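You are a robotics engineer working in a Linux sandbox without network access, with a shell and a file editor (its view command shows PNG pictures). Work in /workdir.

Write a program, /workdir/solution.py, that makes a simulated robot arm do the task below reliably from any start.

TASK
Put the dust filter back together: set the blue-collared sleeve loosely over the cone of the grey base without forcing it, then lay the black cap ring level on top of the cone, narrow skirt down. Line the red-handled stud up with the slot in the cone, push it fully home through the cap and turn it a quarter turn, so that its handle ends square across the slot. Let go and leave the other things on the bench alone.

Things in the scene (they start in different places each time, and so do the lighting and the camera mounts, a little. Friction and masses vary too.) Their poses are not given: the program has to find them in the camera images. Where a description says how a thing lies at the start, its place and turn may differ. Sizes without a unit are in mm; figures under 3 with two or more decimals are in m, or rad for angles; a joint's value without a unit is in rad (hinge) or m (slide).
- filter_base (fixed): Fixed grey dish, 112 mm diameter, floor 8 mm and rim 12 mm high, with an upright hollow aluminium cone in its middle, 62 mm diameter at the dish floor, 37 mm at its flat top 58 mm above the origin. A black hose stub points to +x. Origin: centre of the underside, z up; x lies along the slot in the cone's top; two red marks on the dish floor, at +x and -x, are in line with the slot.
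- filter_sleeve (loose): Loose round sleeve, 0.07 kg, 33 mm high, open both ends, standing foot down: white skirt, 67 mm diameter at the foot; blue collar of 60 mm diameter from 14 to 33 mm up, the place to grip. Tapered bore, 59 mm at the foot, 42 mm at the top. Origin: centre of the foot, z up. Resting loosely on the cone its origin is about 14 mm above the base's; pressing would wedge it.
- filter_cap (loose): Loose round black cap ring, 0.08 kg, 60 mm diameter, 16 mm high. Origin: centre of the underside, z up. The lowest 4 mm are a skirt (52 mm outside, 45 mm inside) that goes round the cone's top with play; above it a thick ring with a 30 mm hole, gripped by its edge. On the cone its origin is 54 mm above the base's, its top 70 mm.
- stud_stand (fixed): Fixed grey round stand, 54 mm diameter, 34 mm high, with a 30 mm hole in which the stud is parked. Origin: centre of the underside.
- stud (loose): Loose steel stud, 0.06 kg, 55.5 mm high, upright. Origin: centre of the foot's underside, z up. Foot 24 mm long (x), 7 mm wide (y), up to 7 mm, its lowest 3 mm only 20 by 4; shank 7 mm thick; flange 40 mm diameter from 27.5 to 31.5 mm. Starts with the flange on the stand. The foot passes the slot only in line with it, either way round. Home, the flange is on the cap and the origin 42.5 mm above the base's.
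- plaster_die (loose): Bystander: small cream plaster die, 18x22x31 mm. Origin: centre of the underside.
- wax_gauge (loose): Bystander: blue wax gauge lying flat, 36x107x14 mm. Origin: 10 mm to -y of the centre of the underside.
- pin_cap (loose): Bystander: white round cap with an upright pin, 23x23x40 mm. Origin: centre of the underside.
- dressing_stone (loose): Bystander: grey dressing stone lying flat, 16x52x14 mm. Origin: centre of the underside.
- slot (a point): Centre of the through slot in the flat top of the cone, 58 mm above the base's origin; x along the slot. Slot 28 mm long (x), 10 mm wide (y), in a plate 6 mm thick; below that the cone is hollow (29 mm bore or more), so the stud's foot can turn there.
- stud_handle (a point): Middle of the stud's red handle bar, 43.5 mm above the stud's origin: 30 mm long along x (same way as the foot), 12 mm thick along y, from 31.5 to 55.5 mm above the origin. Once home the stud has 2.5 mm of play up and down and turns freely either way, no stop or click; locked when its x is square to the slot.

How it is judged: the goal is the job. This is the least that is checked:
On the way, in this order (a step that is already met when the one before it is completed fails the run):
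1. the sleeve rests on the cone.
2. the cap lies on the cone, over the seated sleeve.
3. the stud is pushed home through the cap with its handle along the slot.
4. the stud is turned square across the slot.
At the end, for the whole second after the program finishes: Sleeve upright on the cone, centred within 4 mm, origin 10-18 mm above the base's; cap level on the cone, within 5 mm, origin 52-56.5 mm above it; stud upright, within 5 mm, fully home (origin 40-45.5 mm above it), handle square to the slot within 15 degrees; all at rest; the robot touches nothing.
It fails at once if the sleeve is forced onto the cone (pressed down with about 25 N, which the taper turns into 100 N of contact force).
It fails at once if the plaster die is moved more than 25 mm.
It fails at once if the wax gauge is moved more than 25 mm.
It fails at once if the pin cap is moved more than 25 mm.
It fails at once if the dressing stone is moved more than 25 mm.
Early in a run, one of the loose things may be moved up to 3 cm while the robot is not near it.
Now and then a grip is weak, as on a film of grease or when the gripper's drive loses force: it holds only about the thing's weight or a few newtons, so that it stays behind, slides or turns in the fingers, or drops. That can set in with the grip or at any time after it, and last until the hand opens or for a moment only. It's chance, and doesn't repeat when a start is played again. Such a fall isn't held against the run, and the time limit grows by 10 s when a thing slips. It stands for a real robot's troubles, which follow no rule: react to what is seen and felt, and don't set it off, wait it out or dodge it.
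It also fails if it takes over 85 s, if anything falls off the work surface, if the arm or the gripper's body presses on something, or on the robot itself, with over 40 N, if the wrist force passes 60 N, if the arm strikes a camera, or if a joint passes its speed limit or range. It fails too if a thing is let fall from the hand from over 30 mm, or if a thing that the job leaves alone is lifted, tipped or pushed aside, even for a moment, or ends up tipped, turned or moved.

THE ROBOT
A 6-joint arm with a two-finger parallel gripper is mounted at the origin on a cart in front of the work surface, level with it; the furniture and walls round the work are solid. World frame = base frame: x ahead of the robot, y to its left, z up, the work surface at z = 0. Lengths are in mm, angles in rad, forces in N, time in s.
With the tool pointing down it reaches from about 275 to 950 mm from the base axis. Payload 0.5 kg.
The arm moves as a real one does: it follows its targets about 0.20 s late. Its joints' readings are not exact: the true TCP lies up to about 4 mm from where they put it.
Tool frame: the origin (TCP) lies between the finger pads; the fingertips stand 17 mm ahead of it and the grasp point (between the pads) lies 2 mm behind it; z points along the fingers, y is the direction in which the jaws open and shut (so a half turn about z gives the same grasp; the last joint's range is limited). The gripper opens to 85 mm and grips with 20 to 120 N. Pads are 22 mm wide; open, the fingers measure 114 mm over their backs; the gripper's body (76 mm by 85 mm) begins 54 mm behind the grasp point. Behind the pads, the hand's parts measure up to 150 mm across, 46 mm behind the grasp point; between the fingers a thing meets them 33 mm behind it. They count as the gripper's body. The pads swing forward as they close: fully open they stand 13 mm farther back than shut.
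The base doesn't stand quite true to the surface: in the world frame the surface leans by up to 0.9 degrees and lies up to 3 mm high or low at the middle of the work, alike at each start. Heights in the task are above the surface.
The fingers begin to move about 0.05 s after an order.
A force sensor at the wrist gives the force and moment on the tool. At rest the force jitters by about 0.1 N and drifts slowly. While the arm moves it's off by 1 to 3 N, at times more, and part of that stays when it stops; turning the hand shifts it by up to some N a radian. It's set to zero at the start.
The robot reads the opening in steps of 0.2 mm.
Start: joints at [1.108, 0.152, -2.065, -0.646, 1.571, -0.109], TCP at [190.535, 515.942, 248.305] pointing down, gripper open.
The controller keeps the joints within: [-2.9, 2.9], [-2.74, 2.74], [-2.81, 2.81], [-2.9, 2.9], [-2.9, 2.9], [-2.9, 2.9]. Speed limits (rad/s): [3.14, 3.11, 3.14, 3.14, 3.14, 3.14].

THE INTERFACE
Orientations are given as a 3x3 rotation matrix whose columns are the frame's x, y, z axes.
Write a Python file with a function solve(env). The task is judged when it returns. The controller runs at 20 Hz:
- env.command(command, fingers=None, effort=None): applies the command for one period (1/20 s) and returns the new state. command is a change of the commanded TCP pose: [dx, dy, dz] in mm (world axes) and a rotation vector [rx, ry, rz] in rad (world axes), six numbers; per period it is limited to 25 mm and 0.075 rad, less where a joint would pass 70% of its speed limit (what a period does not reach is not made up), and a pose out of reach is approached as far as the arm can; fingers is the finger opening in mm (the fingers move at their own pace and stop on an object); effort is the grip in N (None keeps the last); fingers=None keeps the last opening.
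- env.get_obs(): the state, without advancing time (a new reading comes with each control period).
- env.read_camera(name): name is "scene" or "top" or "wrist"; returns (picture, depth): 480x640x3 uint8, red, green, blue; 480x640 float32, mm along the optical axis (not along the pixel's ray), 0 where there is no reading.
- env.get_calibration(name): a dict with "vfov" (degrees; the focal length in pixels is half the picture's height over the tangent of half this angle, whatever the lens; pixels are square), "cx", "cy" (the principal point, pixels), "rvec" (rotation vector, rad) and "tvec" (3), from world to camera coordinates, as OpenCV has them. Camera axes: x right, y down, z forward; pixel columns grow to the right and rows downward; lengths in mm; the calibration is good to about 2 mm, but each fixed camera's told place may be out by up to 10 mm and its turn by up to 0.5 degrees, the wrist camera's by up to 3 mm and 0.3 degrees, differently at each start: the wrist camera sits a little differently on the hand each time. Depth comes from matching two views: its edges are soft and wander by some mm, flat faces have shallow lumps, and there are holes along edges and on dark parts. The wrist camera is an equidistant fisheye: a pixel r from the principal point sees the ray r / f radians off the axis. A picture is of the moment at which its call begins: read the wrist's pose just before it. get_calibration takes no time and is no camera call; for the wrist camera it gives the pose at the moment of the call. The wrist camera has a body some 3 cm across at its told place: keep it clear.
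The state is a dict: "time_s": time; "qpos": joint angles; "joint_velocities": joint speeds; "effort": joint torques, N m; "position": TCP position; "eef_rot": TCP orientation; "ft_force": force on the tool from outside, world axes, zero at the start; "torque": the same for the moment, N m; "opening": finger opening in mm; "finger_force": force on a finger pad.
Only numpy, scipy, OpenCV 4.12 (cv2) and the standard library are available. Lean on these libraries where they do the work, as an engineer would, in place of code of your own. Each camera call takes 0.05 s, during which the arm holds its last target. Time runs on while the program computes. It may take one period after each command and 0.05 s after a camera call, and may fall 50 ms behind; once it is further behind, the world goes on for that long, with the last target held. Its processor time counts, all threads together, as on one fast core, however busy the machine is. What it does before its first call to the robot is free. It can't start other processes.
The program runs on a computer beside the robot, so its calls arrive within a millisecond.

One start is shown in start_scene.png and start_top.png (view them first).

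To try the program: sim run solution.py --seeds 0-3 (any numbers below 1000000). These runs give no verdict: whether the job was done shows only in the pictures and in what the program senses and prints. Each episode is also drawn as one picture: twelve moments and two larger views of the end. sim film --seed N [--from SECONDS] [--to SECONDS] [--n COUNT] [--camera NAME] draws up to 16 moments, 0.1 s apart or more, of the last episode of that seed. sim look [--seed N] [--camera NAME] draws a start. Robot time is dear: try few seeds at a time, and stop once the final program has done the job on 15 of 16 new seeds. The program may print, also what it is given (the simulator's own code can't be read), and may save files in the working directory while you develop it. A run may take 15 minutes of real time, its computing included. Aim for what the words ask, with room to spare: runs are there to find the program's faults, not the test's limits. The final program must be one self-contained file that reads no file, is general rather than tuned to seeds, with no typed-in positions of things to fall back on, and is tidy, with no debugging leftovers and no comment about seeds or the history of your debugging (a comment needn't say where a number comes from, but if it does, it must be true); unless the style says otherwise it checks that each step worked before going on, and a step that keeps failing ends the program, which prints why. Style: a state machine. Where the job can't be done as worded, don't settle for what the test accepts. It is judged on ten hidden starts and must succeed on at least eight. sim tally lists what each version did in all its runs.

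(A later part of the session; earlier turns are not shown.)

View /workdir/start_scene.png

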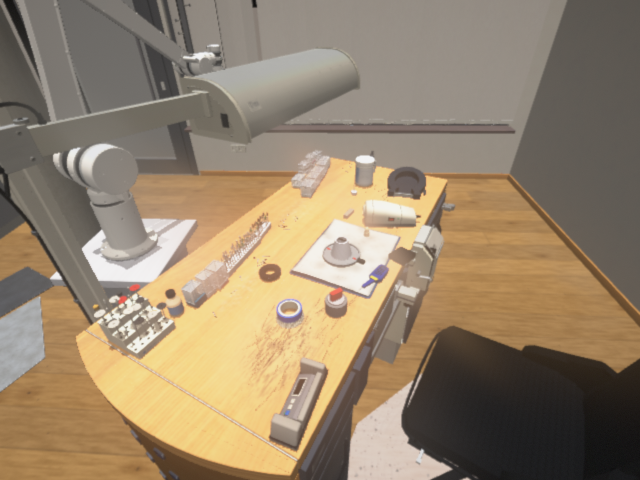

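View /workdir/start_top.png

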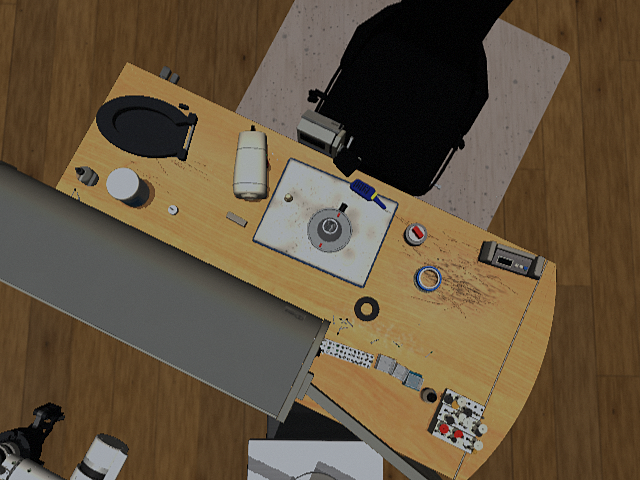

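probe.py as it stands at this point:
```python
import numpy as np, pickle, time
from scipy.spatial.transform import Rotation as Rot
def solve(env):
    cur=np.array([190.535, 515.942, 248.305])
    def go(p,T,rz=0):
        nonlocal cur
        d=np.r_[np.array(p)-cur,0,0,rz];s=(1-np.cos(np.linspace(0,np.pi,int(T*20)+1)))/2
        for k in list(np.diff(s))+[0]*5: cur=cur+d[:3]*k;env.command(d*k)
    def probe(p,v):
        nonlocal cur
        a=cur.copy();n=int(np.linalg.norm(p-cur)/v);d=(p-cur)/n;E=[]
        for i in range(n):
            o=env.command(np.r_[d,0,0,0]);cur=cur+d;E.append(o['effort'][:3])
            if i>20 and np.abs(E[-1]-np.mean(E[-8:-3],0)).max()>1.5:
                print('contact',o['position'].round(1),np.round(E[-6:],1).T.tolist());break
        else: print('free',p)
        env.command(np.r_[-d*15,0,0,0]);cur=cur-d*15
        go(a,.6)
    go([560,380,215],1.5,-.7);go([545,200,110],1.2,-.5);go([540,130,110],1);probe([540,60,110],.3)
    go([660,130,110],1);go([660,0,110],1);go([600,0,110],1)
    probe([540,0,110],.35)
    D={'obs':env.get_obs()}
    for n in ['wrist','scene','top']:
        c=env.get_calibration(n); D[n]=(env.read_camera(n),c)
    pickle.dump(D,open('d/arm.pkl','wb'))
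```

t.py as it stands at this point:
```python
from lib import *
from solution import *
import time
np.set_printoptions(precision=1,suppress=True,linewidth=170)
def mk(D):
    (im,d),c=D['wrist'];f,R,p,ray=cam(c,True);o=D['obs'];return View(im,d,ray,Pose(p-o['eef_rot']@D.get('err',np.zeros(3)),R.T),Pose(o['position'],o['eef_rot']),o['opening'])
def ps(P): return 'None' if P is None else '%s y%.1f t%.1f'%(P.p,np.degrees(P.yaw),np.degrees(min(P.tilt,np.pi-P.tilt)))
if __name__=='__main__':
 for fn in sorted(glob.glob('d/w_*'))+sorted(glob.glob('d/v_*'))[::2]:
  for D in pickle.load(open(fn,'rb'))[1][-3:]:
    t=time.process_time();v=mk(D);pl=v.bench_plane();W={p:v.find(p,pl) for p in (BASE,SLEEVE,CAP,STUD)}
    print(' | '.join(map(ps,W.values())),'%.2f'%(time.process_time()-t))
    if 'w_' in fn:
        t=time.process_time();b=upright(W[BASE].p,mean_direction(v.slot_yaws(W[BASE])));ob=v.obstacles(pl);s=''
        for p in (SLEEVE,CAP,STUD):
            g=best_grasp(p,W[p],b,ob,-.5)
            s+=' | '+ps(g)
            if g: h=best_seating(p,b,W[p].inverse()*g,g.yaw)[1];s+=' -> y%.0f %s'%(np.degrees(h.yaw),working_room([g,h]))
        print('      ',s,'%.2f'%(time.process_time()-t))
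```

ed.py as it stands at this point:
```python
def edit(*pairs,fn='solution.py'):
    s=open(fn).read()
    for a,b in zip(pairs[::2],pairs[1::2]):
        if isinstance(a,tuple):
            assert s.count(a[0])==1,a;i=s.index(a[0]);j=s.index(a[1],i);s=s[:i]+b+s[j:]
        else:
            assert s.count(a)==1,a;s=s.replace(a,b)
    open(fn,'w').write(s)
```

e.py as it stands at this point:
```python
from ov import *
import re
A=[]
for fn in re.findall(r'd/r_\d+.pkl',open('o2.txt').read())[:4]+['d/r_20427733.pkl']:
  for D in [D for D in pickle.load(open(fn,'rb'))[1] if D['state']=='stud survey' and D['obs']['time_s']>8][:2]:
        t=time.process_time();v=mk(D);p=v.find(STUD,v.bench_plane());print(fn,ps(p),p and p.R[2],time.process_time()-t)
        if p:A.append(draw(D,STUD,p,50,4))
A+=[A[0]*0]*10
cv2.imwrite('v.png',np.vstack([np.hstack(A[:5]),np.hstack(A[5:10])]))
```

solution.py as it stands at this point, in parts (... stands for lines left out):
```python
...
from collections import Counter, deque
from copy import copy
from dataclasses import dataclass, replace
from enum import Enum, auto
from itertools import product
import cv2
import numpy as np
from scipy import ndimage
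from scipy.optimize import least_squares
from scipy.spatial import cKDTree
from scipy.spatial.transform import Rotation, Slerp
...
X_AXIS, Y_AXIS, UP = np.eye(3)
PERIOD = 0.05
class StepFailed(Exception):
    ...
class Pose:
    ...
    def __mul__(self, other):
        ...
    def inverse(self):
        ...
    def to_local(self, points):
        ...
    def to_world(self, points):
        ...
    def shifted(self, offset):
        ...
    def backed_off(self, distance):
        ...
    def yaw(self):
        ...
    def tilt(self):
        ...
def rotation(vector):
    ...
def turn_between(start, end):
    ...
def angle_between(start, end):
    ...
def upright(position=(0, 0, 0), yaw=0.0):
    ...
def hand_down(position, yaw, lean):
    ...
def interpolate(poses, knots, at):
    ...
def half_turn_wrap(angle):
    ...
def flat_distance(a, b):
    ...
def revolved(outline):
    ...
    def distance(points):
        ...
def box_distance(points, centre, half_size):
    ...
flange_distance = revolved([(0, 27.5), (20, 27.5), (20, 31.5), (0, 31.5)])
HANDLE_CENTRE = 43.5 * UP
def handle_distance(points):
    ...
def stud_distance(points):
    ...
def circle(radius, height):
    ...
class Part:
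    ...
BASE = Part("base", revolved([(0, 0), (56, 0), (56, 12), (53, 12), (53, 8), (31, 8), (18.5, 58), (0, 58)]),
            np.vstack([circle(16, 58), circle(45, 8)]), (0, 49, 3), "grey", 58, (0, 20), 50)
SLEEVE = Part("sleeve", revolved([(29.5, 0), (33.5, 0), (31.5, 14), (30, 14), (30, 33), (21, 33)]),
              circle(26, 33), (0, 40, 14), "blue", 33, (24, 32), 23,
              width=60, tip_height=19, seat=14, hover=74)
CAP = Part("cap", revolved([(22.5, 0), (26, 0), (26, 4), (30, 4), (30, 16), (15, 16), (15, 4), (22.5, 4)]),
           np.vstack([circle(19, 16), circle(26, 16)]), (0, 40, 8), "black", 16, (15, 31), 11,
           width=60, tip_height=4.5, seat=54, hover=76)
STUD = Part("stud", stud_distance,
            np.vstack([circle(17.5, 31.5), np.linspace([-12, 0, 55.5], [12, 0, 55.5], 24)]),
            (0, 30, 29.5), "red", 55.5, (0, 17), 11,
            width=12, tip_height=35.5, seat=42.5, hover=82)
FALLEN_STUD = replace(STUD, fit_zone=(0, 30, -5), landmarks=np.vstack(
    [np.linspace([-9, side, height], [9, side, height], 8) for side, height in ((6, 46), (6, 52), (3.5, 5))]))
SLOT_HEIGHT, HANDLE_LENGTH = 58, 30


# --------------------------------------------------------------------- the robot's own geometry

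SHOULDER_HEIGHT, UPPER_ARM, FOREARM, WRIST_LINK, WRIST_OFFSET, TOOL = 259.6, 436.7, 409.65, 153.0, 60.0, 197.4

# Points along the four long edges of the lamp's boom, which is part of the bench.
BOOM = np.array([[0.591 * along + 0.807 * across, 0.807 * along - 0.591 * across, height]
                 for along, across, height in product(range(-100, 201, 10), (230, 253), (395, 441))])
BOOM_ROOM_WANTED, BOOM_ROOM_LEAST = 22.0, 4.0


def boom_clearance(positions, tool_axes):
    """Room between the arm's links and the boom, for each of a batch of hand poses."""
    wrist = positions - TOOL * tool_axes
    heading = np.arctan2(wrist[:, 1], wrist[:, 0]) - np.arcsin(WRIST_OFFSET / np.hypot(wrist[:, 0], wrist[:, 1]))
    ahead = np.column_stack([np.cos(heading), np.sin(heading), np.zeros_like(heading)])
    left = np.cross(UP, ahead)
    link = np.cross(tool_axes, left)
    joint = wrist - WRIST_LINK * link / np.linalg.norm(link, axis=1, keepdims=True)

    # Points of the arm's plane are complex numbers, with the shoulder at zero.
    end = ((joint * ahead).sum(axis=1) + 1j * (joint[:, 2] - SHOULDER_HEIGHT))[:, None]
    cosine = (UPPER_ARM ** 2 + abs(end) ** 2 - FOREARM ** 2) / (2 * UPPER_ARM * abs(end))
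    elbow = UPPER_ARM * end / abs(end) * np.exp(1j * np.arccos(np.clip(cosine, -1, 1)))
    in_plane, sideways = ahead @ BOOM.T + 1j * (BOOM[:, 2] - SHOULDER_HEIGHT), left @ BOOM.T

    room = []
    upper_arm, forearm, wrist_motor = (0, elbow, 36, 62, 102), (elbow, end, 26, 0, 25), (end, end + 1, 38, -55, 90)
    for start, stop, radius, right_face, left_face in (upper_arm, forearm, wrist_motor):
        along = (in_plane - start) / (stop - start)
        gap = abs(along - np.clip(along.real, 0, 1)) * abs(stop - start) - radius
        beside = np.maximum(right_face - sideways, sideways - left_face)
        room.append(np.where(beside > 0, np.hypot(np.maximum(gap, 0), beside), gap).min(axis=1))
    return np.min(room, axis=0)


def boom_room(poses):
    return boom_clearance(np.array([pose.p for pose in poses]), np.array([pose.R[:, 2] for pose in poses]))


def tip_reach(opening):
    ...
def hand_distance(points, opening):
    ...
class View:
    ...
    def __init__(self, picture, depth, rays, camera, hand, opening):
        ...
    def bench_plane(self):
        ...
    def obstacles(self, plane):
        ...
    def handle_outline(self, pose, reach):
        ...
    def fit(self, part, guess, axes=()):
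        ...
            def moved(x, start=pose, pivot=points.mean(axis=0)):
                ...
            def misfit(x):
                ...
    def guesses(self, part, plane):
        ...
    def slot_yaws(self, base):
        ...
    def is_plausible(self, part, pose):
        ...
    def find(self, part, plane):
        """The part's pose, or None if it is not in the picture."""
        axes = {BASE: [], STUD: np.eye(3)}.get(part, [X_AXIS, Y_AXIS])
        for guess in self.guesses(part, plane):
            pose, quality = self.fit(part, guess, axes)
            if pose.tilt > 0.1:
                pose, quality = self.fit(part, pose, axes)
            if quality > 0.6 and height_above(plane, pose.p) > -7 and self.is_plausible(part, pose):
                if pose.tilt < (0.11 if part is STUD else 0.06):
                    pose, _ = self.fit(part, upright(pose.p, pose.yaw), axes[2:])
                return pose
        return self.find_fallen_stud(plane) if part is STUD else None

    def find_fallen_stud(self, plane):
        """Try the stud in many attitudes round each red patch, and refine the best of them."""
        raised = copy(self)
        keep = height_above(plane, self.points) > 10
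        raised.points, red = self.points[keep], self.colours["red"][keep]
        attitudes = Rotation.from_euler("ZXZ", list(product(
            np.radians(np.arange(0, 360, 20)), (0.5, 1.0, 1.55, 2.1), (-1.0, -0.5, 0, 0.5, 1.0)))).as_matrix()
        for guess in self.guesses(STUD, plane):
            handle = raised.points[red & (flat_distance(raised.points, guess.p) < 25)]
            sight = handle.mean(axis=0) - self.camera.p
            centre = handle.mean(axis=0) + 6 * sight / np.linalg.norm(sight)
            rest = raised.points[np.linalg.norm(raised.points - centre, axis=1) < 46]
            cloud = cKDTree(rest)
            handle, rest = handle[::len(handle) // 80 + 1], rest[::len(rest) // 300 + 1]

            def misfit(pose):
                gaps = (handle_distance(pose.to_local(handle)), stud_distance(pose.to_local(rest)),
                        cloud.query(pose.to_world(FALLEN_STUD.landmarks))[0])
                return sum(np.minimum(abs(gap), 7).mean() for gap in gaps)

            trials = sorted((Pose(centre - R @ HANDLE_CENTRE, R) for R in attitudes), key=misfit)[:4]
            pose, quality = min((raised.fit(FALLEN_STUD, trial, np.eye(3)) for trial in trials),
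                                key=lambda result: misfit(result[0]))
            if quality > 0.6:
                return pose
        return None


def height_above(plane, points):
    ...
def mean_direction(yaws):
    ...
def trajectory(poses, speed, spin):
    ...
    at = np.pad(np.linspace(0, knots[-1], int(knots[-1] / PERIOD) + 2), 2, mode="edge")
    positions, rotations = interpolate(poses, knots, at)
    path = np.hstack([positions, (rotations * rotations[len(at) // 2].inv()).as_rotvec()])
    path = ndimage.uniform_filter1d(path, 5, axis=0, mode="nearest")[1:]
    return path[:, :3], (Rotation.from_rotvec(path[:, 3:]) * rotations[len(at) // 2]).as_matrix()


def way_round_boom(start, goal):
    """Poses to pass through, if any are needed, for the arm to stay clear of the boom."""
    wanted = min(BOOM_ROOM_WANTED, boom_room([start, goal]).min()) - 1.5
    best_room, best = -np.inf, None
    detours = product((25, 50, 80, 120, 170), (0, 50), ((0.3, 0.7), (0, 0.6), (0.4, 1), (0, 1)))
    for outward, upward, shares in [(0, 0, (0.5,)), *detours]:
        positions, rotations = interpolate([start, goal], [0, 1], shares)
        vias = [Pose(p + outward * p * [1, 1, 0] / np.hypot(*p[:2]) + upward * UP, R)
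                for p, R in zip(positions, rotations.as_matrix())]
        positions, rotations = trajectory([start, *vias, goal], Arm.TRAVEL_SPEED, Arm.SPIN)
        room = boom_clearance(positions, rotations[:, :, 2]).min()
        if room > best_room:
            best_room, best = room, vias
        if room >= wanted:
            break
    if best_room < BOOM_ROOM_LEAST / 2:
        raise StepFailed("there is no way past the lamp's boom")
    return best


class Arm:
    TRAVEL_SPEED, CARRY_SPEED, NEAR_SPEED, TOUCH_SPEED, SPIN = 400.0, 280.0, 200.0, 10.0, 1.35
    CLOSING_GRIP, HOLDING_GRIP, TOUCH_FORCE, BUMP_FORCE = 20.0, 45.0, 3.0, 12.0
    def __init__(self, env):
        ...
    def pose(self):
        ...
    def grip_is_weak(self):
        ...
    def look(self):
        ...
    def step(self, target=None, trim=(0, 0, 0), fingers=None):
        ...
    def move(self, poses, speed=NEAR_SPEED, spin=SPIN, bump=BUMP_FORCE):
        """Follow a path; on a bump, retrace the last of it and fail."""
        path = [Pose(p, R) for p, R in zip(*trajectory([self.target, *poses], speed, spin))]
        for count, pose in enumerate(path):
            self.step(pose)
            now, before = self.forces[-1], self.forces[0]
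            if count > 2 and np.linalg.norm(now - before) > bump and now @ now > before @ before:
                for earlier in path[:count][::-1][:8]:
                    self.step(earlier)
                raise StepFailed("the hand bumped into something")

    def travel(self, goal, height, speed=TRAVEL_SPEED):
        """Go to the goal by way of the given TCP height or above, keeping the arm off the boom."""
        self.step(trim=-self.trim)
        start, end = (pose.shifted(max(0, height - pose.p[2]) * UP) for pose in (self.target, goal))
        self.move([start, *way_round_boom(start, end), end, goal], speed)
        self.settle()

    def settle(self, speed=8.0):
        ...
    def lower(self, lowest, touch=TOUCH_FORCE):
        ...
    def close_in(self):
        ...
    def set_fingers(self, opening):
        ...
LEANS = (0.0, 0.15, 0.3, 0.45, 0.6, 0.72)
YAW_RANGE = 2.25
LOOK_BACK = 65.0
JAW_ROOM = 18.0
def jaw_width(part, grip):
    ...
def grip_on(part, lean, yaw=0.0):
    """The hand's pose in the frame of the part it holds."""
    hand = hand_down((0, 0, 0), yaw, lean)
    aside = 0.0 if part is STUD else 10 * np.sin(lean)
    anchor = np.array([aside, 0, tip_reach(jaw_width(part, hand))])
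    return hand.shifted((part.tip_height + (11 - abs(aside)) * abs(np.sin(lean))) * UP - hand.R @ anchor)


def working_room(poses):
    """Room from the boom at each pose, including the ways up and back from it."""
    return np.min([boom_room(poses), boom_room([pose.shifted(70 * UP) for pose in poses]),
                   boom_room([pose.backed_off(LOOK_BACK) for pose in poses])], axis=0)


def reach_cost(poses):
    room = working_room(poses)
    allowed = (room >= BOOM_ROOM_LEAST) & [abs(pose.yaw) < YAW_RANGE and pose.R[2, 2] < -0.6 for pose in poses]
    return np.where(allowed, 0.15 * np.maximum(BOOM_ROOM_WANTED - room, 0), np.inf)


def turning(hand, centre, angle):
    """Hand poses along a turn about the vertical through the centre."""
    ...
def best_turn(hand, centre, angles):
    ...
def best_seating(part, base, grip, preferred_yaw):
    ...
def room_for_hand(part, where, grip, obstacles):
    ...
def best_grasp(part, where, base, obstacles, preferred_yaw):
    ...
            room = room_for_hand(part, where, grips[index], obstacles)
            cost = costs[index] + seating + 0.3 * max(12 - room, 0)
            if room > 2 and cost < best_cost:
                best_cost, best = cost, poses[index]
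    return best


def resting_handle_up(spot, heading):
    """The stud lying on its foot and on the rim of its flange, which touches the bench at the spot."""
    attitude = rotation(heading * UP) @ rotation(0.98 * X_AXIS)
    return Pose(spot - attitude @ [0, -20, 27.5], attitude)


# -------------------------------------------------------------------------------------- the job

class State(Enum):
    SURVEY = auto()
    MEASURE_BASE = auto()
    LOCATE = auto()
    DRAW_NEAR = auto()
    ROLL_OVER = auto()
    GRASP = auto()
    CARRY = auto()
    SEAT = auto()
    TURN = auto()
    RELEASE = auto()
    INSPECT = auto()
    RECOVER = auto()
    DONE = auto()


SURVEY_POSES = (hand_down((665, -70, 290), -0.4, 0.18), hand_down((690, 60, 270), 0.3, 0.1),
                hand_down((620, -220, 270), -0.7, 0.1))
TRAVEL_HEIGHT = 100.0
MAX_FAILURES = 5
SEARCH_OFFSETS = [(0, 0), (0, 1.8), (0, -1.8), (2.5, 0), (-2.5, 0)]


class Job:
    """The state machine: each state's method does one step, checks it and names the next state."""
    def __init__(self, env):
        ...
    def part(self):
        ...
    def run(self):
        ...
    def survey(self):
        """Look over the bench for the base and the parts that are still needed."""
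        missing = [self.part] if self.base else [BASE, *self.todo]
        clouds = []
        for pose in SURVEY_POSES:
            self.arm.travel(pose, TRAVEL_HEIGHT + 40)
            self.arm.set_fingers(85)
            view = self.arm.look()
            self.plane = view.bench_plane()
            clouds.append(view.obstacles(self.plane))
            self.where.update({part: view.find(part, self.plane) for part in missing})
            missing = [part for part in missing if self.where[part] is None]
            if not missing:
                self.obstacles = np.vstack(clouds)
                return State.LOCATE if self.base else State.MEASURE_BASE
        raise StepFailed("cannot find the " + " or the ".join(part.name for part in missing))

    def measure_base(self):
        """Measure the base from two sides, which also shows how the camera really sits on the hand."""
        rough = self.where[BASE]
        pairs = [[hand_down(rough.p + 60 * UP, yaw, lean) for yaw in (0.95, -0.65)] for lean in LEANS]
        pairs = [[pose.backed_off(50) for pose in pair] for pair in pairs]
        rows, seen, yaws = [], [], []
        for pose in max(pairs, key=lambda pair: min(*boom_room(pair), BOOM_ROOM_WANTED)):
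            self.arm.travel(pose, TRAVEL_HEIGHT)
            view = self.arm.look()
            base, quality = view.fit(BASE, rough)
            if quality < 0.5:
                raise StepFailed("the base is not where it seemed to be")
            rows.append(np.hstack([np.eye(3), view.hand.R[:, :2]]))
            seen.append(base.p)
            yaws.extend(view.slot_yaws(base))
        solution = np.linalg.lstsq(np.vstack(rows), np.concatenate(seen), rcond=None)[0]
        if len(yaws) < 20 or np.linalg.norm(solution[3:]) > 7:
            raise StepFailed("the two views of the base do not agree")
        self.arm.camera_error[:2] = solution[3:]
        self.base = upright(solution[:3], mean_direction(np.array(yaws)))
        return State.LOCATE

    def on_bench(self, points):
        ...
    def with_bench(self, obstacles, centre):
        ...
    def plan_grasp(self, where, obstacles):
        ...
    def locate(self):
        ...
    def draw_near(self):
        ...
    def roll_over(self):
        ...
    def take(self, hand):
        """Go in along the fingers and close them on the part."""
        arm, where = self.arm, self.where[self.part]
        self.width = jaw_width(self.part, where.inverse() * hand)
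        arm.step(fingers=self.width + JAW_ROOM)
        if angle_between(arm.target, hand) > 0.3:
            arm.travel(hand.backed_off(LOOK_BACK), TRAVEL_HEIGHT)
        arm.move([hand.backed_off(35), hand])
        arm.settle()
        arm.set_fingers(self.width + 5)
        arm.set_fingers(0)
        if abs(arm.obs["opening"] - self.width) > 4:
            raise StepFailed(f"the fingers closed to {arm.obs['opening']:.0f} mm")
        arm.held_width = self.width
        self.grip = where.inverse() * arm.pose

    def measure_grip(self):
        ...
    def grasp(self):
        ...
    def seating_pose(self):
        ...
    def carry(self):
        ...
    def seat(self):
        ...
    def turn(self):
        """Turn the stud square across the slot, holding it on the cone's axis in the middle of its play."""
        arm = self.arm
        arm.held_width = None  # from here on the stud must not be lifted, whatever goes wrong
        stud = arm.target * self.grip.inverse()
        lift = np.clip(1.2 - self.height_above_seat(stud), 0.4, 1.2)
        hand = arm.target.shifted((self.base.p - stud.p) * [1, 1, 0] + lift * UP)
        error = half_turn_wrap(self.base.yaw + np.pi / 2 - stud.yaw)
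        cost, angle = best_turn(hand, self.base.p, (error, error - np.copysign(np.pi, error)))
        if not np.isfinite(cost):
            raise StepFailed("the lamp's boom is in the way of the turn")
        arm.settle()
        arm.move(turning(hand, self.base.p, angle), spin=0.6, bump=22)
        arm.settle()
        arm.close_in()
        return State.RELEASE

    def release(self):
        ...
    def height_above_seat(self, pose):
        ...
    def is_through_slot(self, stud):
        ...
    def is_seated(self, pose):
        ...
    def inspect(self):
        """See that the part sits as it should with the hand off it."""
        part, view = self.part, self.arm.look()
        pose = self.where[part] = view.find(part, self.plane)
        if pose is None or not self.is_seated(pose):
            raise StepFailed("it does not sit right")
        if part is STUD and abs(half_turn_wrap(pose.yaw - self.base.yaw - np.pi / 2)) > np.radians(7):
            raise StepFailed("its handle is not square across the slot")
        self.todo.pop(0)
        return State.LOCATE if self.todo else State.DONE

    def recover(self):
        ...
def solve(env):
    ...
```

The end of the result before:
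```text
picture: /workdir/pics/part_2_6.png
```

```bash
cd /workdir; cat > pr.txt <<'E'

import pickle
np.set_printoptions(precision=1,suppress=True)
LA=np.array([.42,.907,0]);LB=np.array([.907,-.42,0])
def LP(a,b,z,yaw=-.434): return hand_down(a*LA+b*LB+z*UP,yaw,0)
def probe(arm,goal,v=.7):
    arm.settle();s=arm.target;n=int(np.linalg.norm(goal.p-s.p)/v);F=deque([arm.forces[-1]],maxlen=10)
    for i in range(n+4):
        arm.step(s.shifted((goal.p-s.p)*min(1,(i+1)/n)));f=arm.forces[-1]-np.median(F,0);F.append(arm.forces[-1])
        if np.linalg.norm(f)>2.5:
            p=arm.pose.p;print('contact a,b,z',np.array([p@LA,p@LB,p[2]]),'f',np.array([f@LA,f@LB,f[2]]))
            arm.step(Pose(p-(goal.p-s.p)/n*8,s.R));break
    else: print('free to',np.array([goal.p@LA,goal.p@LB,goal.p[2]]))
    arm.move([s],150,bump=99)
def solve(env):
    arm=Arm(env);S=[]
    def snap():
        D={'obs':env.get_obs()};c=env.get_calibration('wrist');D['wrist']=(env.read_camera('wrist'),c);S.append(D);pickle.dump(S,open('d/lamp.pkl','wb'))
    arm.travel(SURVEY_POSES[0],140)
E
(cat solution.py pr.txt; cat <<'E'
    arm.move([hand_down((620,-150,420),-1.3,.5),LP(70,350,430,-2.0).shifted(0)*Pose(np.zeros(3),rotation(-.7*Y_AXIS))]);arm.settle();snap()
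    arm.move([hand_down((620,-150,440),-1.3,.5),LP(430,480,420),LP(430,480,325)])
    probe(arm,LP(430,365,325),1)
    arm.move([LP(430,365,325)]);probe(arm,LP(190,365,325),1)
    probe(arm,LP(430,290,325),1)
    arm.move([LP(430,290,325)]);probe(arm,LP(190,290,325),1)
E
) > probe.py; sim run probe.py --seeds 5-5; python - <<'E'
from t import *
D=pickle.load(open('d/lamp.pkl','rb'))[0];(im,d),c=D['wrist'];P=cloud(d,c,True)
a=P@[.42,.907,0];b=P@[.907,-.42,0]
H=cv2.applyColorMap(np.clip((a-130)/35*255,0,255).astype(np.uint8),cv2.COLORMAP_TURBO);I=im[...,::-1].copy()
k=(d>0)&(abs(a-150)<20)&(b>300)&(b<390)&(P[...,2]>340)&(P[...,2]<440)
print('plate a',np.median(a[k]));k&=im.max(2)<45;print([np.percentile(x[k],[1,99]) for x in (a,b,P[...,2])])
cv2.imwrite('v.png',cv2.resize(np.hstack([I,H]),None,fx=1.5,fy=1.5))
E
```

View /workdir/v.png

View /workdir/pics/part_2_6.png

```text
seed 5: ran (51.95 s)
  peaks (forces smoothed over 0.04 s; joint_speed as a share of its limit): {'wrist_N': 10.26, 'joint_speed': 0.27}
  printed:
    free to [429.6 364.7 325. ]
    free to [189.8 364.7 325. ]
    free to [429.6 289.7 325. ]
    contact a,b,z [221.5 289.7 325.7] f [ 4.   0.3 -0.2]
seed 5 drawn, picture: /workdir/pics/film_61_5.png
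1 run
plate a 154.50056330446097
[array([146.6, 154. ]), array([327. , 345.5]), array([360.5, 393. ])]
```

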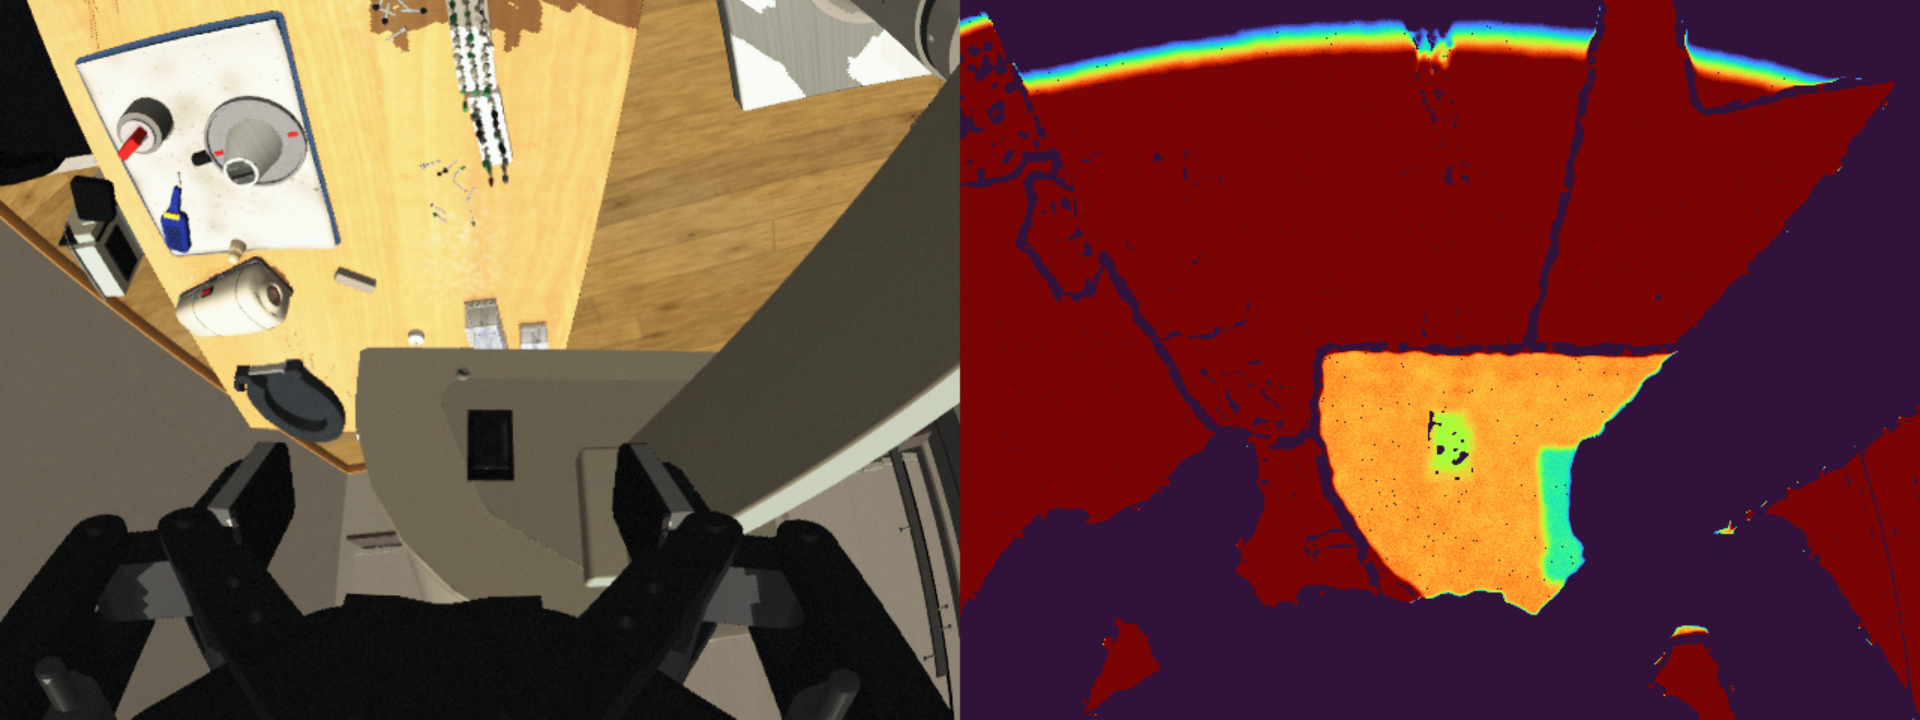

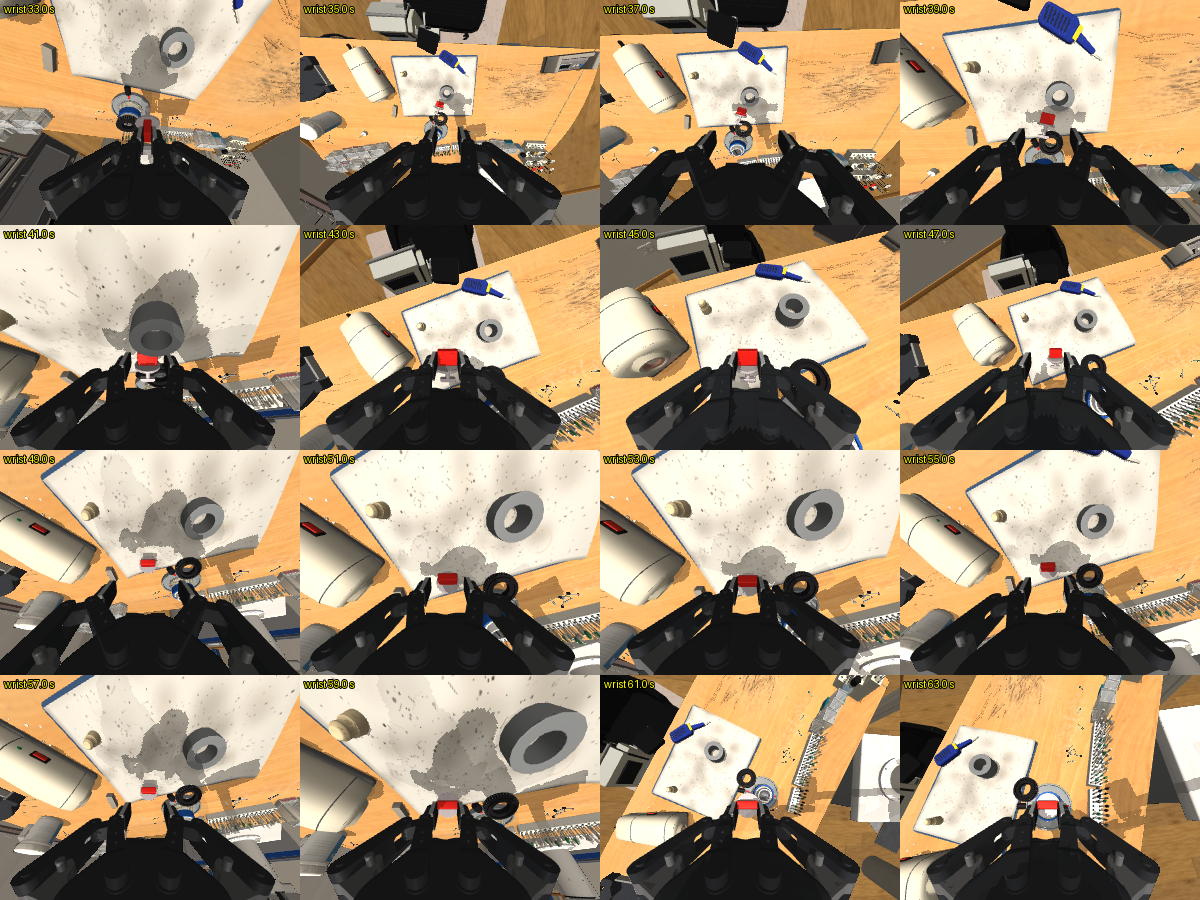

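```bash
cd /workdir; cat > sw.py <<'E'
from t import *
def frame(q):
    e=np.array([436.7*np.sin(q[1]),0,259.6+436.7*np.cos(q[1])]);Rz=rotation(q[0]*UP)
    return Pose(Rz@e,Rz@rotation((q[1]-q[2])*Y_AXIS))
M=np.array([[.42,.907,0],[.907,-.42,0],UP])
SW=np.array(list(product((146,155),(327,336,346),(360,371,382,393))))@M
BR=np.array(list(product((142,155),(260,280,296),(380,400,420,450))))@M
for fn in sorted(glob.glob('d/r_*')):
    L=pickle.load(open(fn,'rb'))[0];F=[frame(o['qpos']) for s,t,o in L];s=fn
    for P in (SW,BR):
        d=np.array([box_distance(f.to_local(P),[0,12,205],[24,12,205]).min() for f in F]);i=d.argmin();s+=' | %.1f %s %s'%(d[i],L[i][0],L[i][2]['position'])
    print(s)
D=pickle.load(open('d/lamp.pkl','rb'))[0];(im,d),c=D['wrist'];P=cloud(d,c,True)[d>0]@M.T
k=(abs(P[:,0]-142.5)<1.5)&(P[:,2]>365)&(P[:,1]<315)&(P[:,1]>200);print(np.percentile(P[k],[1,5,50,95,99],axis=0))
E
python sw.py
```

```text
d/r_19371567.pkl | 28.1 cap carry [457.4  -8.8  68.5] | 37.5 cap grasp [458.3  -8.5  20.5]
d/r_19371568.pkl | 13.8 sleeve locate [634.7  43.8 105.8] | 12.0 cap locate [544.   82.7 105.4]
d/r_19544939.pkl | 7.7 sleeve measure_base [622.   -1.2 102.1] | 12.4 sleeve measure_base [622.   -1.2 102.1]
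d/r_19544991.pkl | 15.6 cap locate [638.   24.9 115.5] | 11.6 cap locate [632.7  62.  116.6]
d/r_19545204.pkl | 38.4 cap grasp [493.   -3.6  18.8] | 46.0 cap grasp [493.   -3.6  18.8]
d/r_19545250.pkl | 4.3 cap carry [644.8   3.8  93.2] | 13.4 cap carry [652.3  17.8  92.7]
d/r_19670112.pkl | 19.0 sleeve release [508.3  67.2  51.3] | 8.7 sleeve release [508.3  67.2  51.3]
d/r_19678491.pkl | 6.0 sleeve release [626.6  69.7  44.5] | 6.7 stud release [627.6  71.8  95.5]
d/r_19878831.pkl | 1.8 cap release [654.2  24.8  67. ] | 12.8 cap release [654.2  24.8  67. ]
d/r_19878836.pkl | 18.6 sleeve release [508.4  67.3  51.6] | 8.2 sleeve release [508.2  67.3  51.6]
d/r_19878872.pkl | 7.7 sleeve release [554.5  64.8  46.2] | 10.2 sleeve release [553.8  64.7  46.1]
d/r_19878911.pkl | 6.0 sleeve release [626.3  69.8  44.6] | 6.2 stud release [626.   71.8  93.8]
d/r_20008357.pkl | 22.3 sleeve measure_base [633.3 -32.4 128.3] | 30.5 sleeve measure_base [637.5 -26.2 137.9]
d/r_20014238.pkl | 51.3 stud turn [681.8 -83.9  91.1] | 47.1 sleeve survey [503.3 132.1 279. ]
d/r_20025600.pkl | 5.0 stud grasp [559.  -54.4  62.3] | 13.3 sleeve locate [631.2  54.1 154.6]
d/r_20035116.pkl | 12.3 cap locate [551.6  28.9 111.1] | 9.5 sleeve carry [563.8  65.  117.6]
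d/r_20136278.pkl | 3.8 stud release [626.9 -11.5 112.7] | 16.5 stud release [625.9 -11.8 102.1]
d/r_20156742.pkl | 25.8 sleeve locate [653.6 -15.9 103.4] | 30.4 sleeve locate [664.7  -2.3 103.3]
d/r_20161369.pkl | 10.5 stud turn [653.  -15.6  93.6] | 22.9 stud seat [652.4 -14.2 100.2]
d/r_20216448.pkl | 24.1 cap carry [668.  -28.6  99. ] | 28.7 cap release [698.3  17.2  68.8]
d/r_20427733.pkl | 12.3 cap locate [551.6  28.9 110.8] | 9.6 sleeve carry [563.7  64.9 117.6]
d/r_20797015.pkl | 22.4 stud measure_base [525.3  51.4  99.3] | 25.1 stud measure_base [524.9  54.7  98.9]
d/r_20797032.pkl | 19.3 stud measure_base [630.   70.4 103.4] | 15.8 stud measure_base [627.8  79.4 105.4]
d/r_20797552.pkl | 16.3 stud locate [657.5   4.1 105. ] | 18.8 stud locate [665.8  40.   99.8]
d/r_20797802.pkl | 7.7 stud measure_base [621.8  -1.1 102.2] | 12.4 stud measure_base [621.8  -1.1 102.2]
d/r_20851001.pkl | 9.0 sleeve carry [642.  -13.2 108. ] | 16.4 sleeve recover [663.   34.  105.7]
d/r_20851071.pkl | 7.7 sleeve measure_base [621.8  -1.1 102.2] | 12.4 sleeve measure_base [621.8  -1.1 102.2]
d/r_20890470.pkl | 14.4 sleeve carry [615.6  15.8 112.6] | 15.0 sleeve carry [623.   53.3 110.4]
d/r_20890475.pkl | 22.4 sleeve measure_base [525.3  51.4  99.3] | 23.4 sleeve survey [509.7  66.6 114.3]
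d/r_20929219.pkl | 7.7 cap measure_base [621.8  -1.1 102.2] | 12.4 cap measure_base [621.8  -1.1 102.2]
d/r_20929362.pkl | 3.0 cap carry [638.6  -8.2  94.6] | 13.2 cap recover [646.9   7.1  94.3]
d/r_20965188.pkl | 10.3 cap locate [590.9  17.  104.9] | 15.0 cap locate [601.4  30.3 105.1]
d/r_20965261.pkl | 22.4 cap measure_base [525.3  51.4  99.3] | 13.2 cap recover [525.4  67.3 114.7]
d/r_21220538.pkl | 6.1 sleeve release [625.9  69.7  44.3] | 8.7 sleeve release [625.9  69.7  44.3]
d/r_21220595.pkl | 15.2 stud grasp [647.   63.1  43. ] | 1.8 stud locate [490.   82.9 136.1]
d/r_21220615.pkl | 2.9 cap carry [641.7  -2.   94.1] | 13.0 cap carry [648.2   9.6  94. ]
d/r_21220679.pkl | -0.6 stud grasp [654.4 -20.9  93. ] | 10.7 stud grasp [654.4 -20.9  93. ]
[[141.2 256.1 382.5]
 [141.6 289.2 387.4]
 [142.9 295.2 412.6]
 [143.8 299.7 435.5]
 [144.  301.  446.1]]
```

```bash
cd /workdir; sed -i 's/boom_clearance/lamp_clearance/g; s/boom_room/lamp_room/g; s/BOOM_ROOM/LAMP_ROOM/g; s/way_round_boom/way_round_lamp/g; s/BOOM\.T/LAMP.T/g; s/BOOM\[/LAMP[/g' solution.py hook.txt; python - <<'E'
from ed import edit
edit(("# Points along the four long","LAMP_ROOM_WANTED, LAMP_ROOM_LEAST ="),'''
def lattice(heading, along, across, heights):
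    """Points of a level box, given along a heading from the robot's axis and to the right of it."""
    return upright(yaw=heading).to_world(np.array(list(product(along, across, heights))) * [1, -1, 1])


# The solid pieces of the lamp that is mounted on the bench: boom, bracket and switch.
LAMP = np.vstack([lattice(0.939, range(-100, 201, 10), (230, 253), (395, 441)),
                  lattice(1.137, (142, 155), (256, 271, 286, 301), (382, 415, 447)),
                  lattice(1.137, (146, 155), (327, 346), (360, 393))])
''',
"Room between the arm's links and the boom,","Room between the arm's links and the lamp,",
"stay clear of the boom.","stay clear of the lamp.",
"keeping the arm off the boom.","keeping the arm off the lamp.",
("        positions, rotations = trajectory([start, *vias","        if room > best_room"),"        room = path_room(*trajectory([start, *vias, goal], Arm.TRAVEL_SPEED, Arm.SPIN))\n",
"def way_round_lamp",'''def path_room(positions, rotations):
    """The least room from the lamp along a path, as ordered and with its corners cut by the arm's lag."""
    ordered = np.hstack([positions, rotations[:, :, 2]])
    both = np.vstack([ordered, ndimage.uniform_filter1d(ordered, 7, axis=0, mode="nearest")])
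    return lamp_clearance(both[:, :3], both[:, 3:]).min()


def way_round_lamp''',
'''    if best_room < LAMP_ROOM_LEAST / 2:
        raise StepFailed("there is no way past the lamp's boom")
''','',
"        path = [Pose(p, R) for p, R in zip(*trajectory([self.target, *poses], speed, spin))]\n",'''        positions, rotations = trajectory([self.target, *poses], speed, spin)
        if path_room(positions, rotations) < min(LAMP_ROOM_LEAST / 2, lamp_room([self.target])[0] - 0.5):
            raise StepFailed("the lamp is in the arm's way")
        path = [Pose(p, R) for p, R in zip(positions, rotations)]
''',
("def working_room","def reach_cost"),'''def working_room(poses):
    """Room from the lamp at each pose, including the ways up and back from it."""
    positions, axes = np.array([pose.p for pose in poses]), np.array([pose.R[:, 2] for pose in poses])
    shifts = [0 * UP] + [share * way for share in (0.33, 0.67, 1) for way in (70 * UP, -LOOK_BACK * axes)]
    room = lamp_clearance(np.vstack([positions + shift for shift in shifts]), np.tile(axes, (len(shifts), 1)))
    return room.reshape(len(shifts), -1).min(axis=0)


''',
"the lamp's boom is in the way of the turn","the lamp is in the way of the turn",
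"def resting_handle_up",'''def views_of_base(position):
    """Two hand poses, about a quarter turn apart, from which the base is seen from close by."""
    pairs = [[hand_down(position + 60 * UP, middle + side, lean).backed_off(50) for side in (0.8, -0.8)]
             for lean, middle in product(LEANS, (0.15, -0.4, 0.8))]
    return max(pairs, key=lambda pair: min(*lamp_room(pair), LAMP_ROOM_WANTED))


def resting_handle_up''',
("        pairs = [[hand_down(rough.p","        rows, seen"),"",
"max(pairs, key=lambda pair: min(*lamp_room(pair), LAMP_ROOM_WANTED)):","views_of_base(rough.p):",
("SURVEY_POSES = ","TRAVEL_HEIGHT ="),"""SURVEY_POSES = (hand_down((660, -70, 315), -0.4, 0.22), hand_down((660, 20, 290), 0.0, 0.35),
                hand_down((680, -160, 300), -0.8, 0.08))
""",
"            if quality > 0.6 and height_above","            if quality > 0.55 and height_above",
"        if angle_between(arm.target, hand) > 0.3:\n            arm.travel(hand.backed_off(LOOK_BACK), TRAVEL_HEIGHT)","        before = hand.backed_off(LOOK_BACK)\n        if angle_between(arm.target, hand) > 0.2 or flat_distance(arm.target.p, before.p) > 12:\n            arm.travel(before, TRAVEL_HEIGHT)",
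("                gaps = (handle_distance","            if quality > 0.6:"),'''                return (np.minimum(abs(handle_distance(pose.to_local(handle))), 5).mean()
                        + 2 * np.minimum(abs(stud_distance(pose.to_local(rest))), 5).mean())

            trials = sorted((Pose(centre - R @ HANDLE_CENTRE, R) for R in attitudes), key=misfit)[:5]
            pose = min((raised.fit(FALLEN_STUD, trial, np.eye(3))[0] for trial in trials), key=misfit)
            pose, quality = raised.fit(FALLEN_STUD, pose, np.eye(3))
''',
"            cloud = cKDTree(rest)\n","",
"                self.obstacles = np.vstack(clouds)\n","                self.obstacles = np.vstack(clouds)\n                self.redo_cap_if_off(view)\n",
"    def measure_base(self):",'''    def redo_cap_if_off(self, view):
        """A falling stud can knock the cap off the cone."""
        cap = None if CAP in self.todo else view.find(CAP, self.plane)
        if cap and flat_distance(cap.p, self.base.p) > 8:
            self.where[CAP] = cap
            self.todo.insert(0, CAP)

    def measure_base(self):''',
"        self.todo.pop(0)\n","        self.obstacles = np.vstack([self.obstacles, pose.to_world(circle(part.width / 2, part.top))])\n        self.todo.pop(0)\n",
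)
E
OMP_NUM_THREADS=1 python e.py; cat > mc.py <<'E'
from t import *
import sys
rng=np.random.default_rng(int(sys.argv[1]));E=np.zeros((0,3));res=[];T=[]
def trav(a,g,h,v=400):
    t=time.process_time()
    s,e=(p.shifted(max(0,h-p.p[2])*UP) for p in (a,g));P=trajectory([a,s,*way_round_lamp(s,e),e,g],v,1.35);T.append(time.process_time()-t)
    return path_room(*P),len(P[0])*.05,np.hypot(*P[0][:,:2].T).max()
def samp(x,y,lo,hi):
    while 1:
        p=np.array([rng.uniform(*x),rng.uniform(*y),-4])
        if lo<p@[.907,-.42,0]<hi:return p
for i in range(60):
    b=upright(samp((495,720),(-120,165),405,660),rng.uniform(-.62,.62))
    W={SLEEVE:upright(samp((415,625),(-385,15),400,690)),CAP:upright(samp((415,625),(-385,15),400,690)),STUD:upright(samp((550,710),(-265,-35),480,710)+6.5*UP,rng.uniform(-.62,.62))}
    cur=SURVEY_POSES[0];R=[];note=''
    for v in views_of_base(b.p):R.append(trav(cur,v,100));cur=v
    for p,w in W.items():
        g=best_grasp(p,w,b,E,np.clip(cur.yaw,-.8,.5))
        if g is None: note+=' NO %s %s y%.0f'%(p.name,w.p,np.degrees(w.yaw));continue
        R.append(trav(cur,g.backed_off(65),100));s=best_seating(p,b,w.inverse()*g,g.yaw)[1];h=s.shifted((p.hover-p.seat)*UP)
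        R.append(trav(g.shifted(12*UP),h,h.p[2]+4,280));R.append((working_room([g,s]).min(),0,0));cur=s.backed_off(55)
        if p is STUD: R.append((working_room(turning(s,b.p,best_turn(s,b.p,(np.pi/2,-np.pi/2))[1])).min(),0,0))
    R=np.array(R);res.append([R[:,0].min(),R[:,1].sum(),R[:,2].max()])
    if note or R[:,0].min()<8:print(ps(b),note,R[:,0])
print(np.percentile(res,[0,10,50,100],axis=0).T,max(T))
E
for i in 1 2 3 4; do OMP_NUM_THREADS=1 python mc.py $i > mc$i.txt & done; wait; cat mc?.txt
```

```text
d/r_20797552.pkl [624.2 -18.7  28. ] y137.9 t65.3 [-0.1  0.9 -0.4] 0.5100515860000001
d/r_20797552.pkl [624.9 -23.7  21.1] y139.3 t76.1 [-0.1  1.  -0.2] 0.5766138619999999
d/r_20797802.pkl [684.4 -66.5  19.7] y38.3 t78.7 [ 1.  -0.  -0.2] 0.4476106419999999
d/r_20797015.pkl [625.1  43.   33.1] y29.9 t61.6 [-0.   0.9 -0.5] 0.518700489
d/r_20797015.pkl [628.1  40.5  38.2] y28.9 t54.0 [-0.1  0.8 -0.6] 0.5858000360000002
d/r_20797032.pkl [605.4 -78.5  29.1] y-8.5 t60.9 [ 0.   0.9 -0.5] 0.46731819999999935
d/r_20797032.pkl None None 0.038538183000000004
d/r_20427733.pkl None None 0.03917903600000017
d/r_20427733.pkl [655.4   7.2  32.8] y-133.8 t60.6 [-0.1  0.9 -0.5] 0.6650072250000001
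[628.4 -45.9  -4. ] y24.1 t0.0  NO cap [ 573.1 -325.8   -4. ] y0 [25.2 25.2 27.2 36.2 33.5 43.7 27.2 25.1 25.1]
[519.7 -62.1  -4. ] y-15.4 t0.0  NO stud [673.9 -83.    2.5] y18 [32.1 32.8 56.4 42.9 36.9 42.1 25.9 25.9]
[616.5 100.6  -4. ] y2.1 t0.0  [41.2 27.  26.7 13.7  6.4 28.7 22.3 22.4 54.2 35.7 28.9 32.1]
[516.1  50.9  -4. ] y-17.0 t0.0  [31.4 27.  33.  20.6 20.3 35.7 20.3 20.3  4.8 11.6  4.8 21. ]
[502.2 110.1  -4. ] y20.4 t0.0  [39.  32.3 31.4 24.6 24.3 29.2 13.5  6.2 28.1 22.7 25.3 24.9]
[640.3 149.9  -4. ] y-10.7 t0.0  NO sleeve [ 573.6 -358.8   -4. ] y0 [25.9 32.7 20.6 22.3 29.8 29.8 21.  31.4 31.4]
[558.7 115.   -4. ] y17.5 t0.0  NO cap [ 589.6 -313.9   -4. ] y0 [38.4 37.8 21.6 21.6 21.8 34.2 21.4 17.7 24.8]
[539.4  16.   -4. ] y-8.1 t0.0  [23.6 23.7 39.9 24.5 21.9 36.  22.9 22.3 33.4 29.2 22.3  6.6]
[ 589.9 -112.7   -4. ] y-23.6 t0.0  [32.5 32.5 32.4 11.3  4.1 30.1 29.6 28.3 35.8 35.2 31.  31.8]
[[  4.1   9.4  20.2  26.6]
 [  6.1   7.9   9.9  16. ]
 [662.5 662.8 685.2 737.6]] 0.046004398
[572.8  25.7  -4. ] y27.8 t0.0  [33.  33.2 37.9 16.1 14.2 24.6 28.5 22.6 22.5 13.   4.2  4.2]
[533.6 -68.4  -4. ] y7.4 t0.0  NO cap [ 589.9 -345.2   -4. ] y0 [24.3 24.8 28.7 32.5 25.3 41.4 47.2 38.3 27. ]
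[504.5 -35.6  -4. ] y30.3 t0.0  NO sleeve [ 579.8 -379.9   -4. ] y0 [22.2 22.9 35.6 16.9  9.1 35.5 29.8 17.9 17.9]
[633.  -38.7  -4. ] y29.1 t0.0  NO cap [ 576.8 -359.4   -4. ] y0 [30.4 30.6 44.9 37.9 37.9 60.5 34.6 22.7 22.7]
[553.4   0.4  -4. ] y-14.5 t0.0  [23.7 24.  36.  34.7 34.  50.4 36.8 35.4  4.  11.4  4.  15.7]
[699.3 -42.9  -4. ] y15.3 t0.0  NO cap [ 571.5 -368.1   -4. ] y0 [43.3 43.3 43.3 32.7 23.7 41.3 37.1 29.3 39.2]
[506.3  28.8  -4. ] y-17.2 t0.0  [22.7 22.9 41.4 29.6 22.8 32.6 13.6  5.7 11.2 20.4 11.2 22.7]
[572.6  20.4  -4. ] y-30.5 t0.0  [32.7 32.9 38.7 28.8 22.6 44.1 28.9 24.8 37.5 33.4 27.   8. ]
[519.2 128.   -4. ] y-6.3 t0.0  NO sleeve [ 578.8 -364.    -4. ] y0 [34.5 29.4 26.  24.1 23.2 20.9 41.7 31.7 31.7]
[702.1 -47.2  -4. ] y-23.9 t0.0  [45.6 45.6 43.  14.6  6.5 43.2 32.2 22.4 30.3 46.2 39.9 41.5]
[579.5 161.7  -4. ] y16.8 t0.0  NO sleeve [ 547.1 -380.5   -4. ] y0 [22.9 22.9 24.2 22.7 14.4 27.7 21.7 22.3 22.3]
[544.3   9.4  -4. ] y-25.0 t0.0  NO stud [ 682.7 -179.3    2.5] y-17 [22.1 22.3 47.2 30.1 27.3 41.8 28.3 27.3]
[500.2  72.4  -4. ] y5.0 t0.0  NO stud [681.9 -93.3   2.5] y-4 [24.3 26.  26.9 14.1  6.8 24.8 21.2 23.7]
[703.1  26.8  -4. ] y-1.8 t0.0  NO cap [ 576.2 -329.2   -4. ] y0 [31.1 31.1 31.1 12.5  5.1 44.9 36.5 28.5 28.5]
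[512.  -75.9  -4. ] y-25.3 t0.0  NO stud [ 583.9 -133.2    2.5] y-5 [33.1 33.9 39.8 21.4 21.5 55.8 23.2 21.3]
[705.6 109.6  -4. ] y-25.2 t0.0  NO cap [ 612.3 -315.3   -4. ] y0 [34.7 34.7 24.9 28.9 20.9 40.9 35.6 32.  32. ]
[652.6  94.1  -4. ] y-20.5 t0.0  NO cap [ 602.2 -341.    -4. ] y0 [31.4 26.6 22.2 26.5 21.7 23.6 34.4 25.4 25.4]
[[  4.    7.8  21.1  27.4]
 [  6.5   7.5   9.3  12.8]
 [662.3 662.7 687.1 739.9]] 0.04641589800000023
[583.   27.3  -4. ] y-4.9 t0.0  [22.6 22.8 45.3 36.8 21.7 38.2 12.8  5.1 25.7 36.7 30.4 12.1]
[562.1 -30.5  -4. ] y27.8 t0.0  NO cap [ 577.4 -372.9   -4. ] y0 [30.9 31.2 48.7 33.7 28.8 13.3 12.7  7.1 20.6]
[499.4  30.4  -4. ] y-20.9 t0.0  [23.6 21.3 26.9 24.6 22.3 38.3 23.3 23.  13.6 19.3 13.2  6.6]
[528.1 -40.2  -4. ] y-11.4 t0.0  NO stud [691.6 -35.    2.5] y-25 [32.6 33.3 53.  42.3 35.6 52.9 40.  37.2]
[542.7  34.7  -4. ] y-23.6 t0.0  NO cap [ 600.4 -331.1   -4. ] y0 [32.4 32.4 49.7 36.7 21.9 19.5 26.6 19.5 21.9]
[610.1 -24.1  -4. ] y-4.7 t0.0  [33.6 33.9 32.2 11.2  4.2 28.7 22.8 16.2 35.5 45.9 38.8 31.8]
[505.9  -6.2  -4. ] y-12.1 t0.0  NO stud [ 621.6 -109.1    2.5] y9 [33.8 34.3 42.1 39.8 32.6 40.  18.1 10.1]
[676.4 -76.3  -4. ] y-7.0 t0.0  [49.1 49.1 40.3 12.   4.2 48.1 29.  20.2 53.2 55.  46.4 46.4]
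[505.8 -50.3  -4. ] y-13.9 t0.0  NO stud [ 662.2 -197.3    2.5] y-12 [24.1 24.8 40.7 22.4 22.4 45.1 31.4 28.8]
[514.5 106.1  -4. ] y-34.1 t0.0  NO stud [ 676.  -111.2    2.5] y2 [40.2 36.  31.  22.7 21.9 23.  20.8 23.2]
[706.7  -8.9  -4. ] y-7.9 t0.0  NO cap [ 580.4 -338.7   -4. ] y0 [37.6 37.6 34.9 21.8 21.8 43.8 42.8 35.1 35.1]
[ 554.  -101.1   -4. ] y35.5 t0.0  NO cap [ 515.9 -383.4   -4. ] y0 [26.6 26.8 29.5 30.3 28.3 34.5 23.4 23.3 29.9]
[654.   52.3  -4. ] y-31.4 t0.0  [23.3 23.4 27.6 37.4 28.8 35.2 11.9  4.1 35.  26.7 19.7 18.3]
[[  4.1   8.4  21.2  32.6]
 [  5.3   7.2   9.6  14. ]
 [662.3 662.6 685.2 752.5]] 0.05692522199999939
[644.8 -82.   -4. ] y-0.2 t0.0  [46.8 46.8 42.1 36.1 36.1 46.2 16.   7.5 40.5 38.4 38.5 45.5]
[537.9  11.1  -4. ] y-9.8 t0.0  [21.  21.  59.1 28.1 26.  39.3 27.  26.8 35.9 39.9 33.8  4.2]
[698.2  -7.4  -4. ] y-13.7 t0.0  [34.6 34.6 35.  11.8  4.3 39.1 21.4 21.4 35.1 25.4 25.2 30.3]
[548.4  24.2  -4. ] y-30.4 t0.0  NO cap [ 563.  -349.7   -4. ] y0 NO stud [ 653.2 -179.8    2.5] y-0 [22.3 22.5 27.6 23.7 22.2]
[570.5  60.7  -4. ] y4.8 t0.0  [32.3 29.8 30.8 14.7  7.2 20.9 21.3 19.8 19.3 24.5 18.7 30.8]
[645.2  18.9  -4. ] y0.0 t0.0  [30.1 30.4 46.9 31.5 31.5 37.1 13.8  6.  35.5 52.2 41.3 24.1]
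[637.6  99.7  -4. ] y-31.1 t0.0  NO sleeve [ 580.8 -351.    -4. ] y0 NO cap [ 612.4 -288.4   -4. ] y0 [22.9 25.8 27.  36.3 32.4 32.4]
[558.4  16.5  -4. ] y18.3 t0.0  NO stud [ 655.6 -245.5    2.5] y9 [26.5 26.7 34.9 29.6 23.  42.1 26.8 23.8]
[660.2 151.   -4. ] y-28.0 t0.0  [32.2 37.9 21.  21.  16.4 21.4 14.   6.4 27.4 24.1 33.6 36.7]
[621.1  96.3  -4. ] y32.4 t0.0  NO cap [ 615.1 -288.4   -4. ] y0 [41.1 28.9 22.8 26.3 22.5 37.7 42.9 52.8 25.2]
[706.5 -30.   -4. ] y-18.6 t0.0  NO cap [ 606.7 -291.9   -4. ] y0 [42.1 42.1 42.6 25.6 17.1 39.8 33.7 33.7 37.7]
[711.1  97.2  -4. ] y9.0 t0.0  [34.6 34.6 26.6 26.6 20.6 23.8 15.7  7.3 22.1 23.2 22.  32.7]
[647.1 136.8  -4. ] y-28.7 t0.0  [23.9 28.7 21.6 21.5 23.8 24.6 14.8  7.1 28.  27.  27.4 27.4]
[638.2  17.4  -4. ] y12.4 t0.0  NO sleeve [ 590.1 -355.4   -4. ] y0 [27.2 27.6 46.1 36.2 28.1 52.1 48.1 37.  26.7]
[562.9  62.   -4. ] y13.3 t0.0  [30.5 26.4 27.6 13.5  6.1 27.5 23.6 23.6 53.1 53.9 42.3 31.7]
[[  4.2   7.2  19.9  26.7]
 [  4.7   7.5   9.9  14.1]
 [662.6 663.2 685.  733.2]] 0.03232793199999984
```

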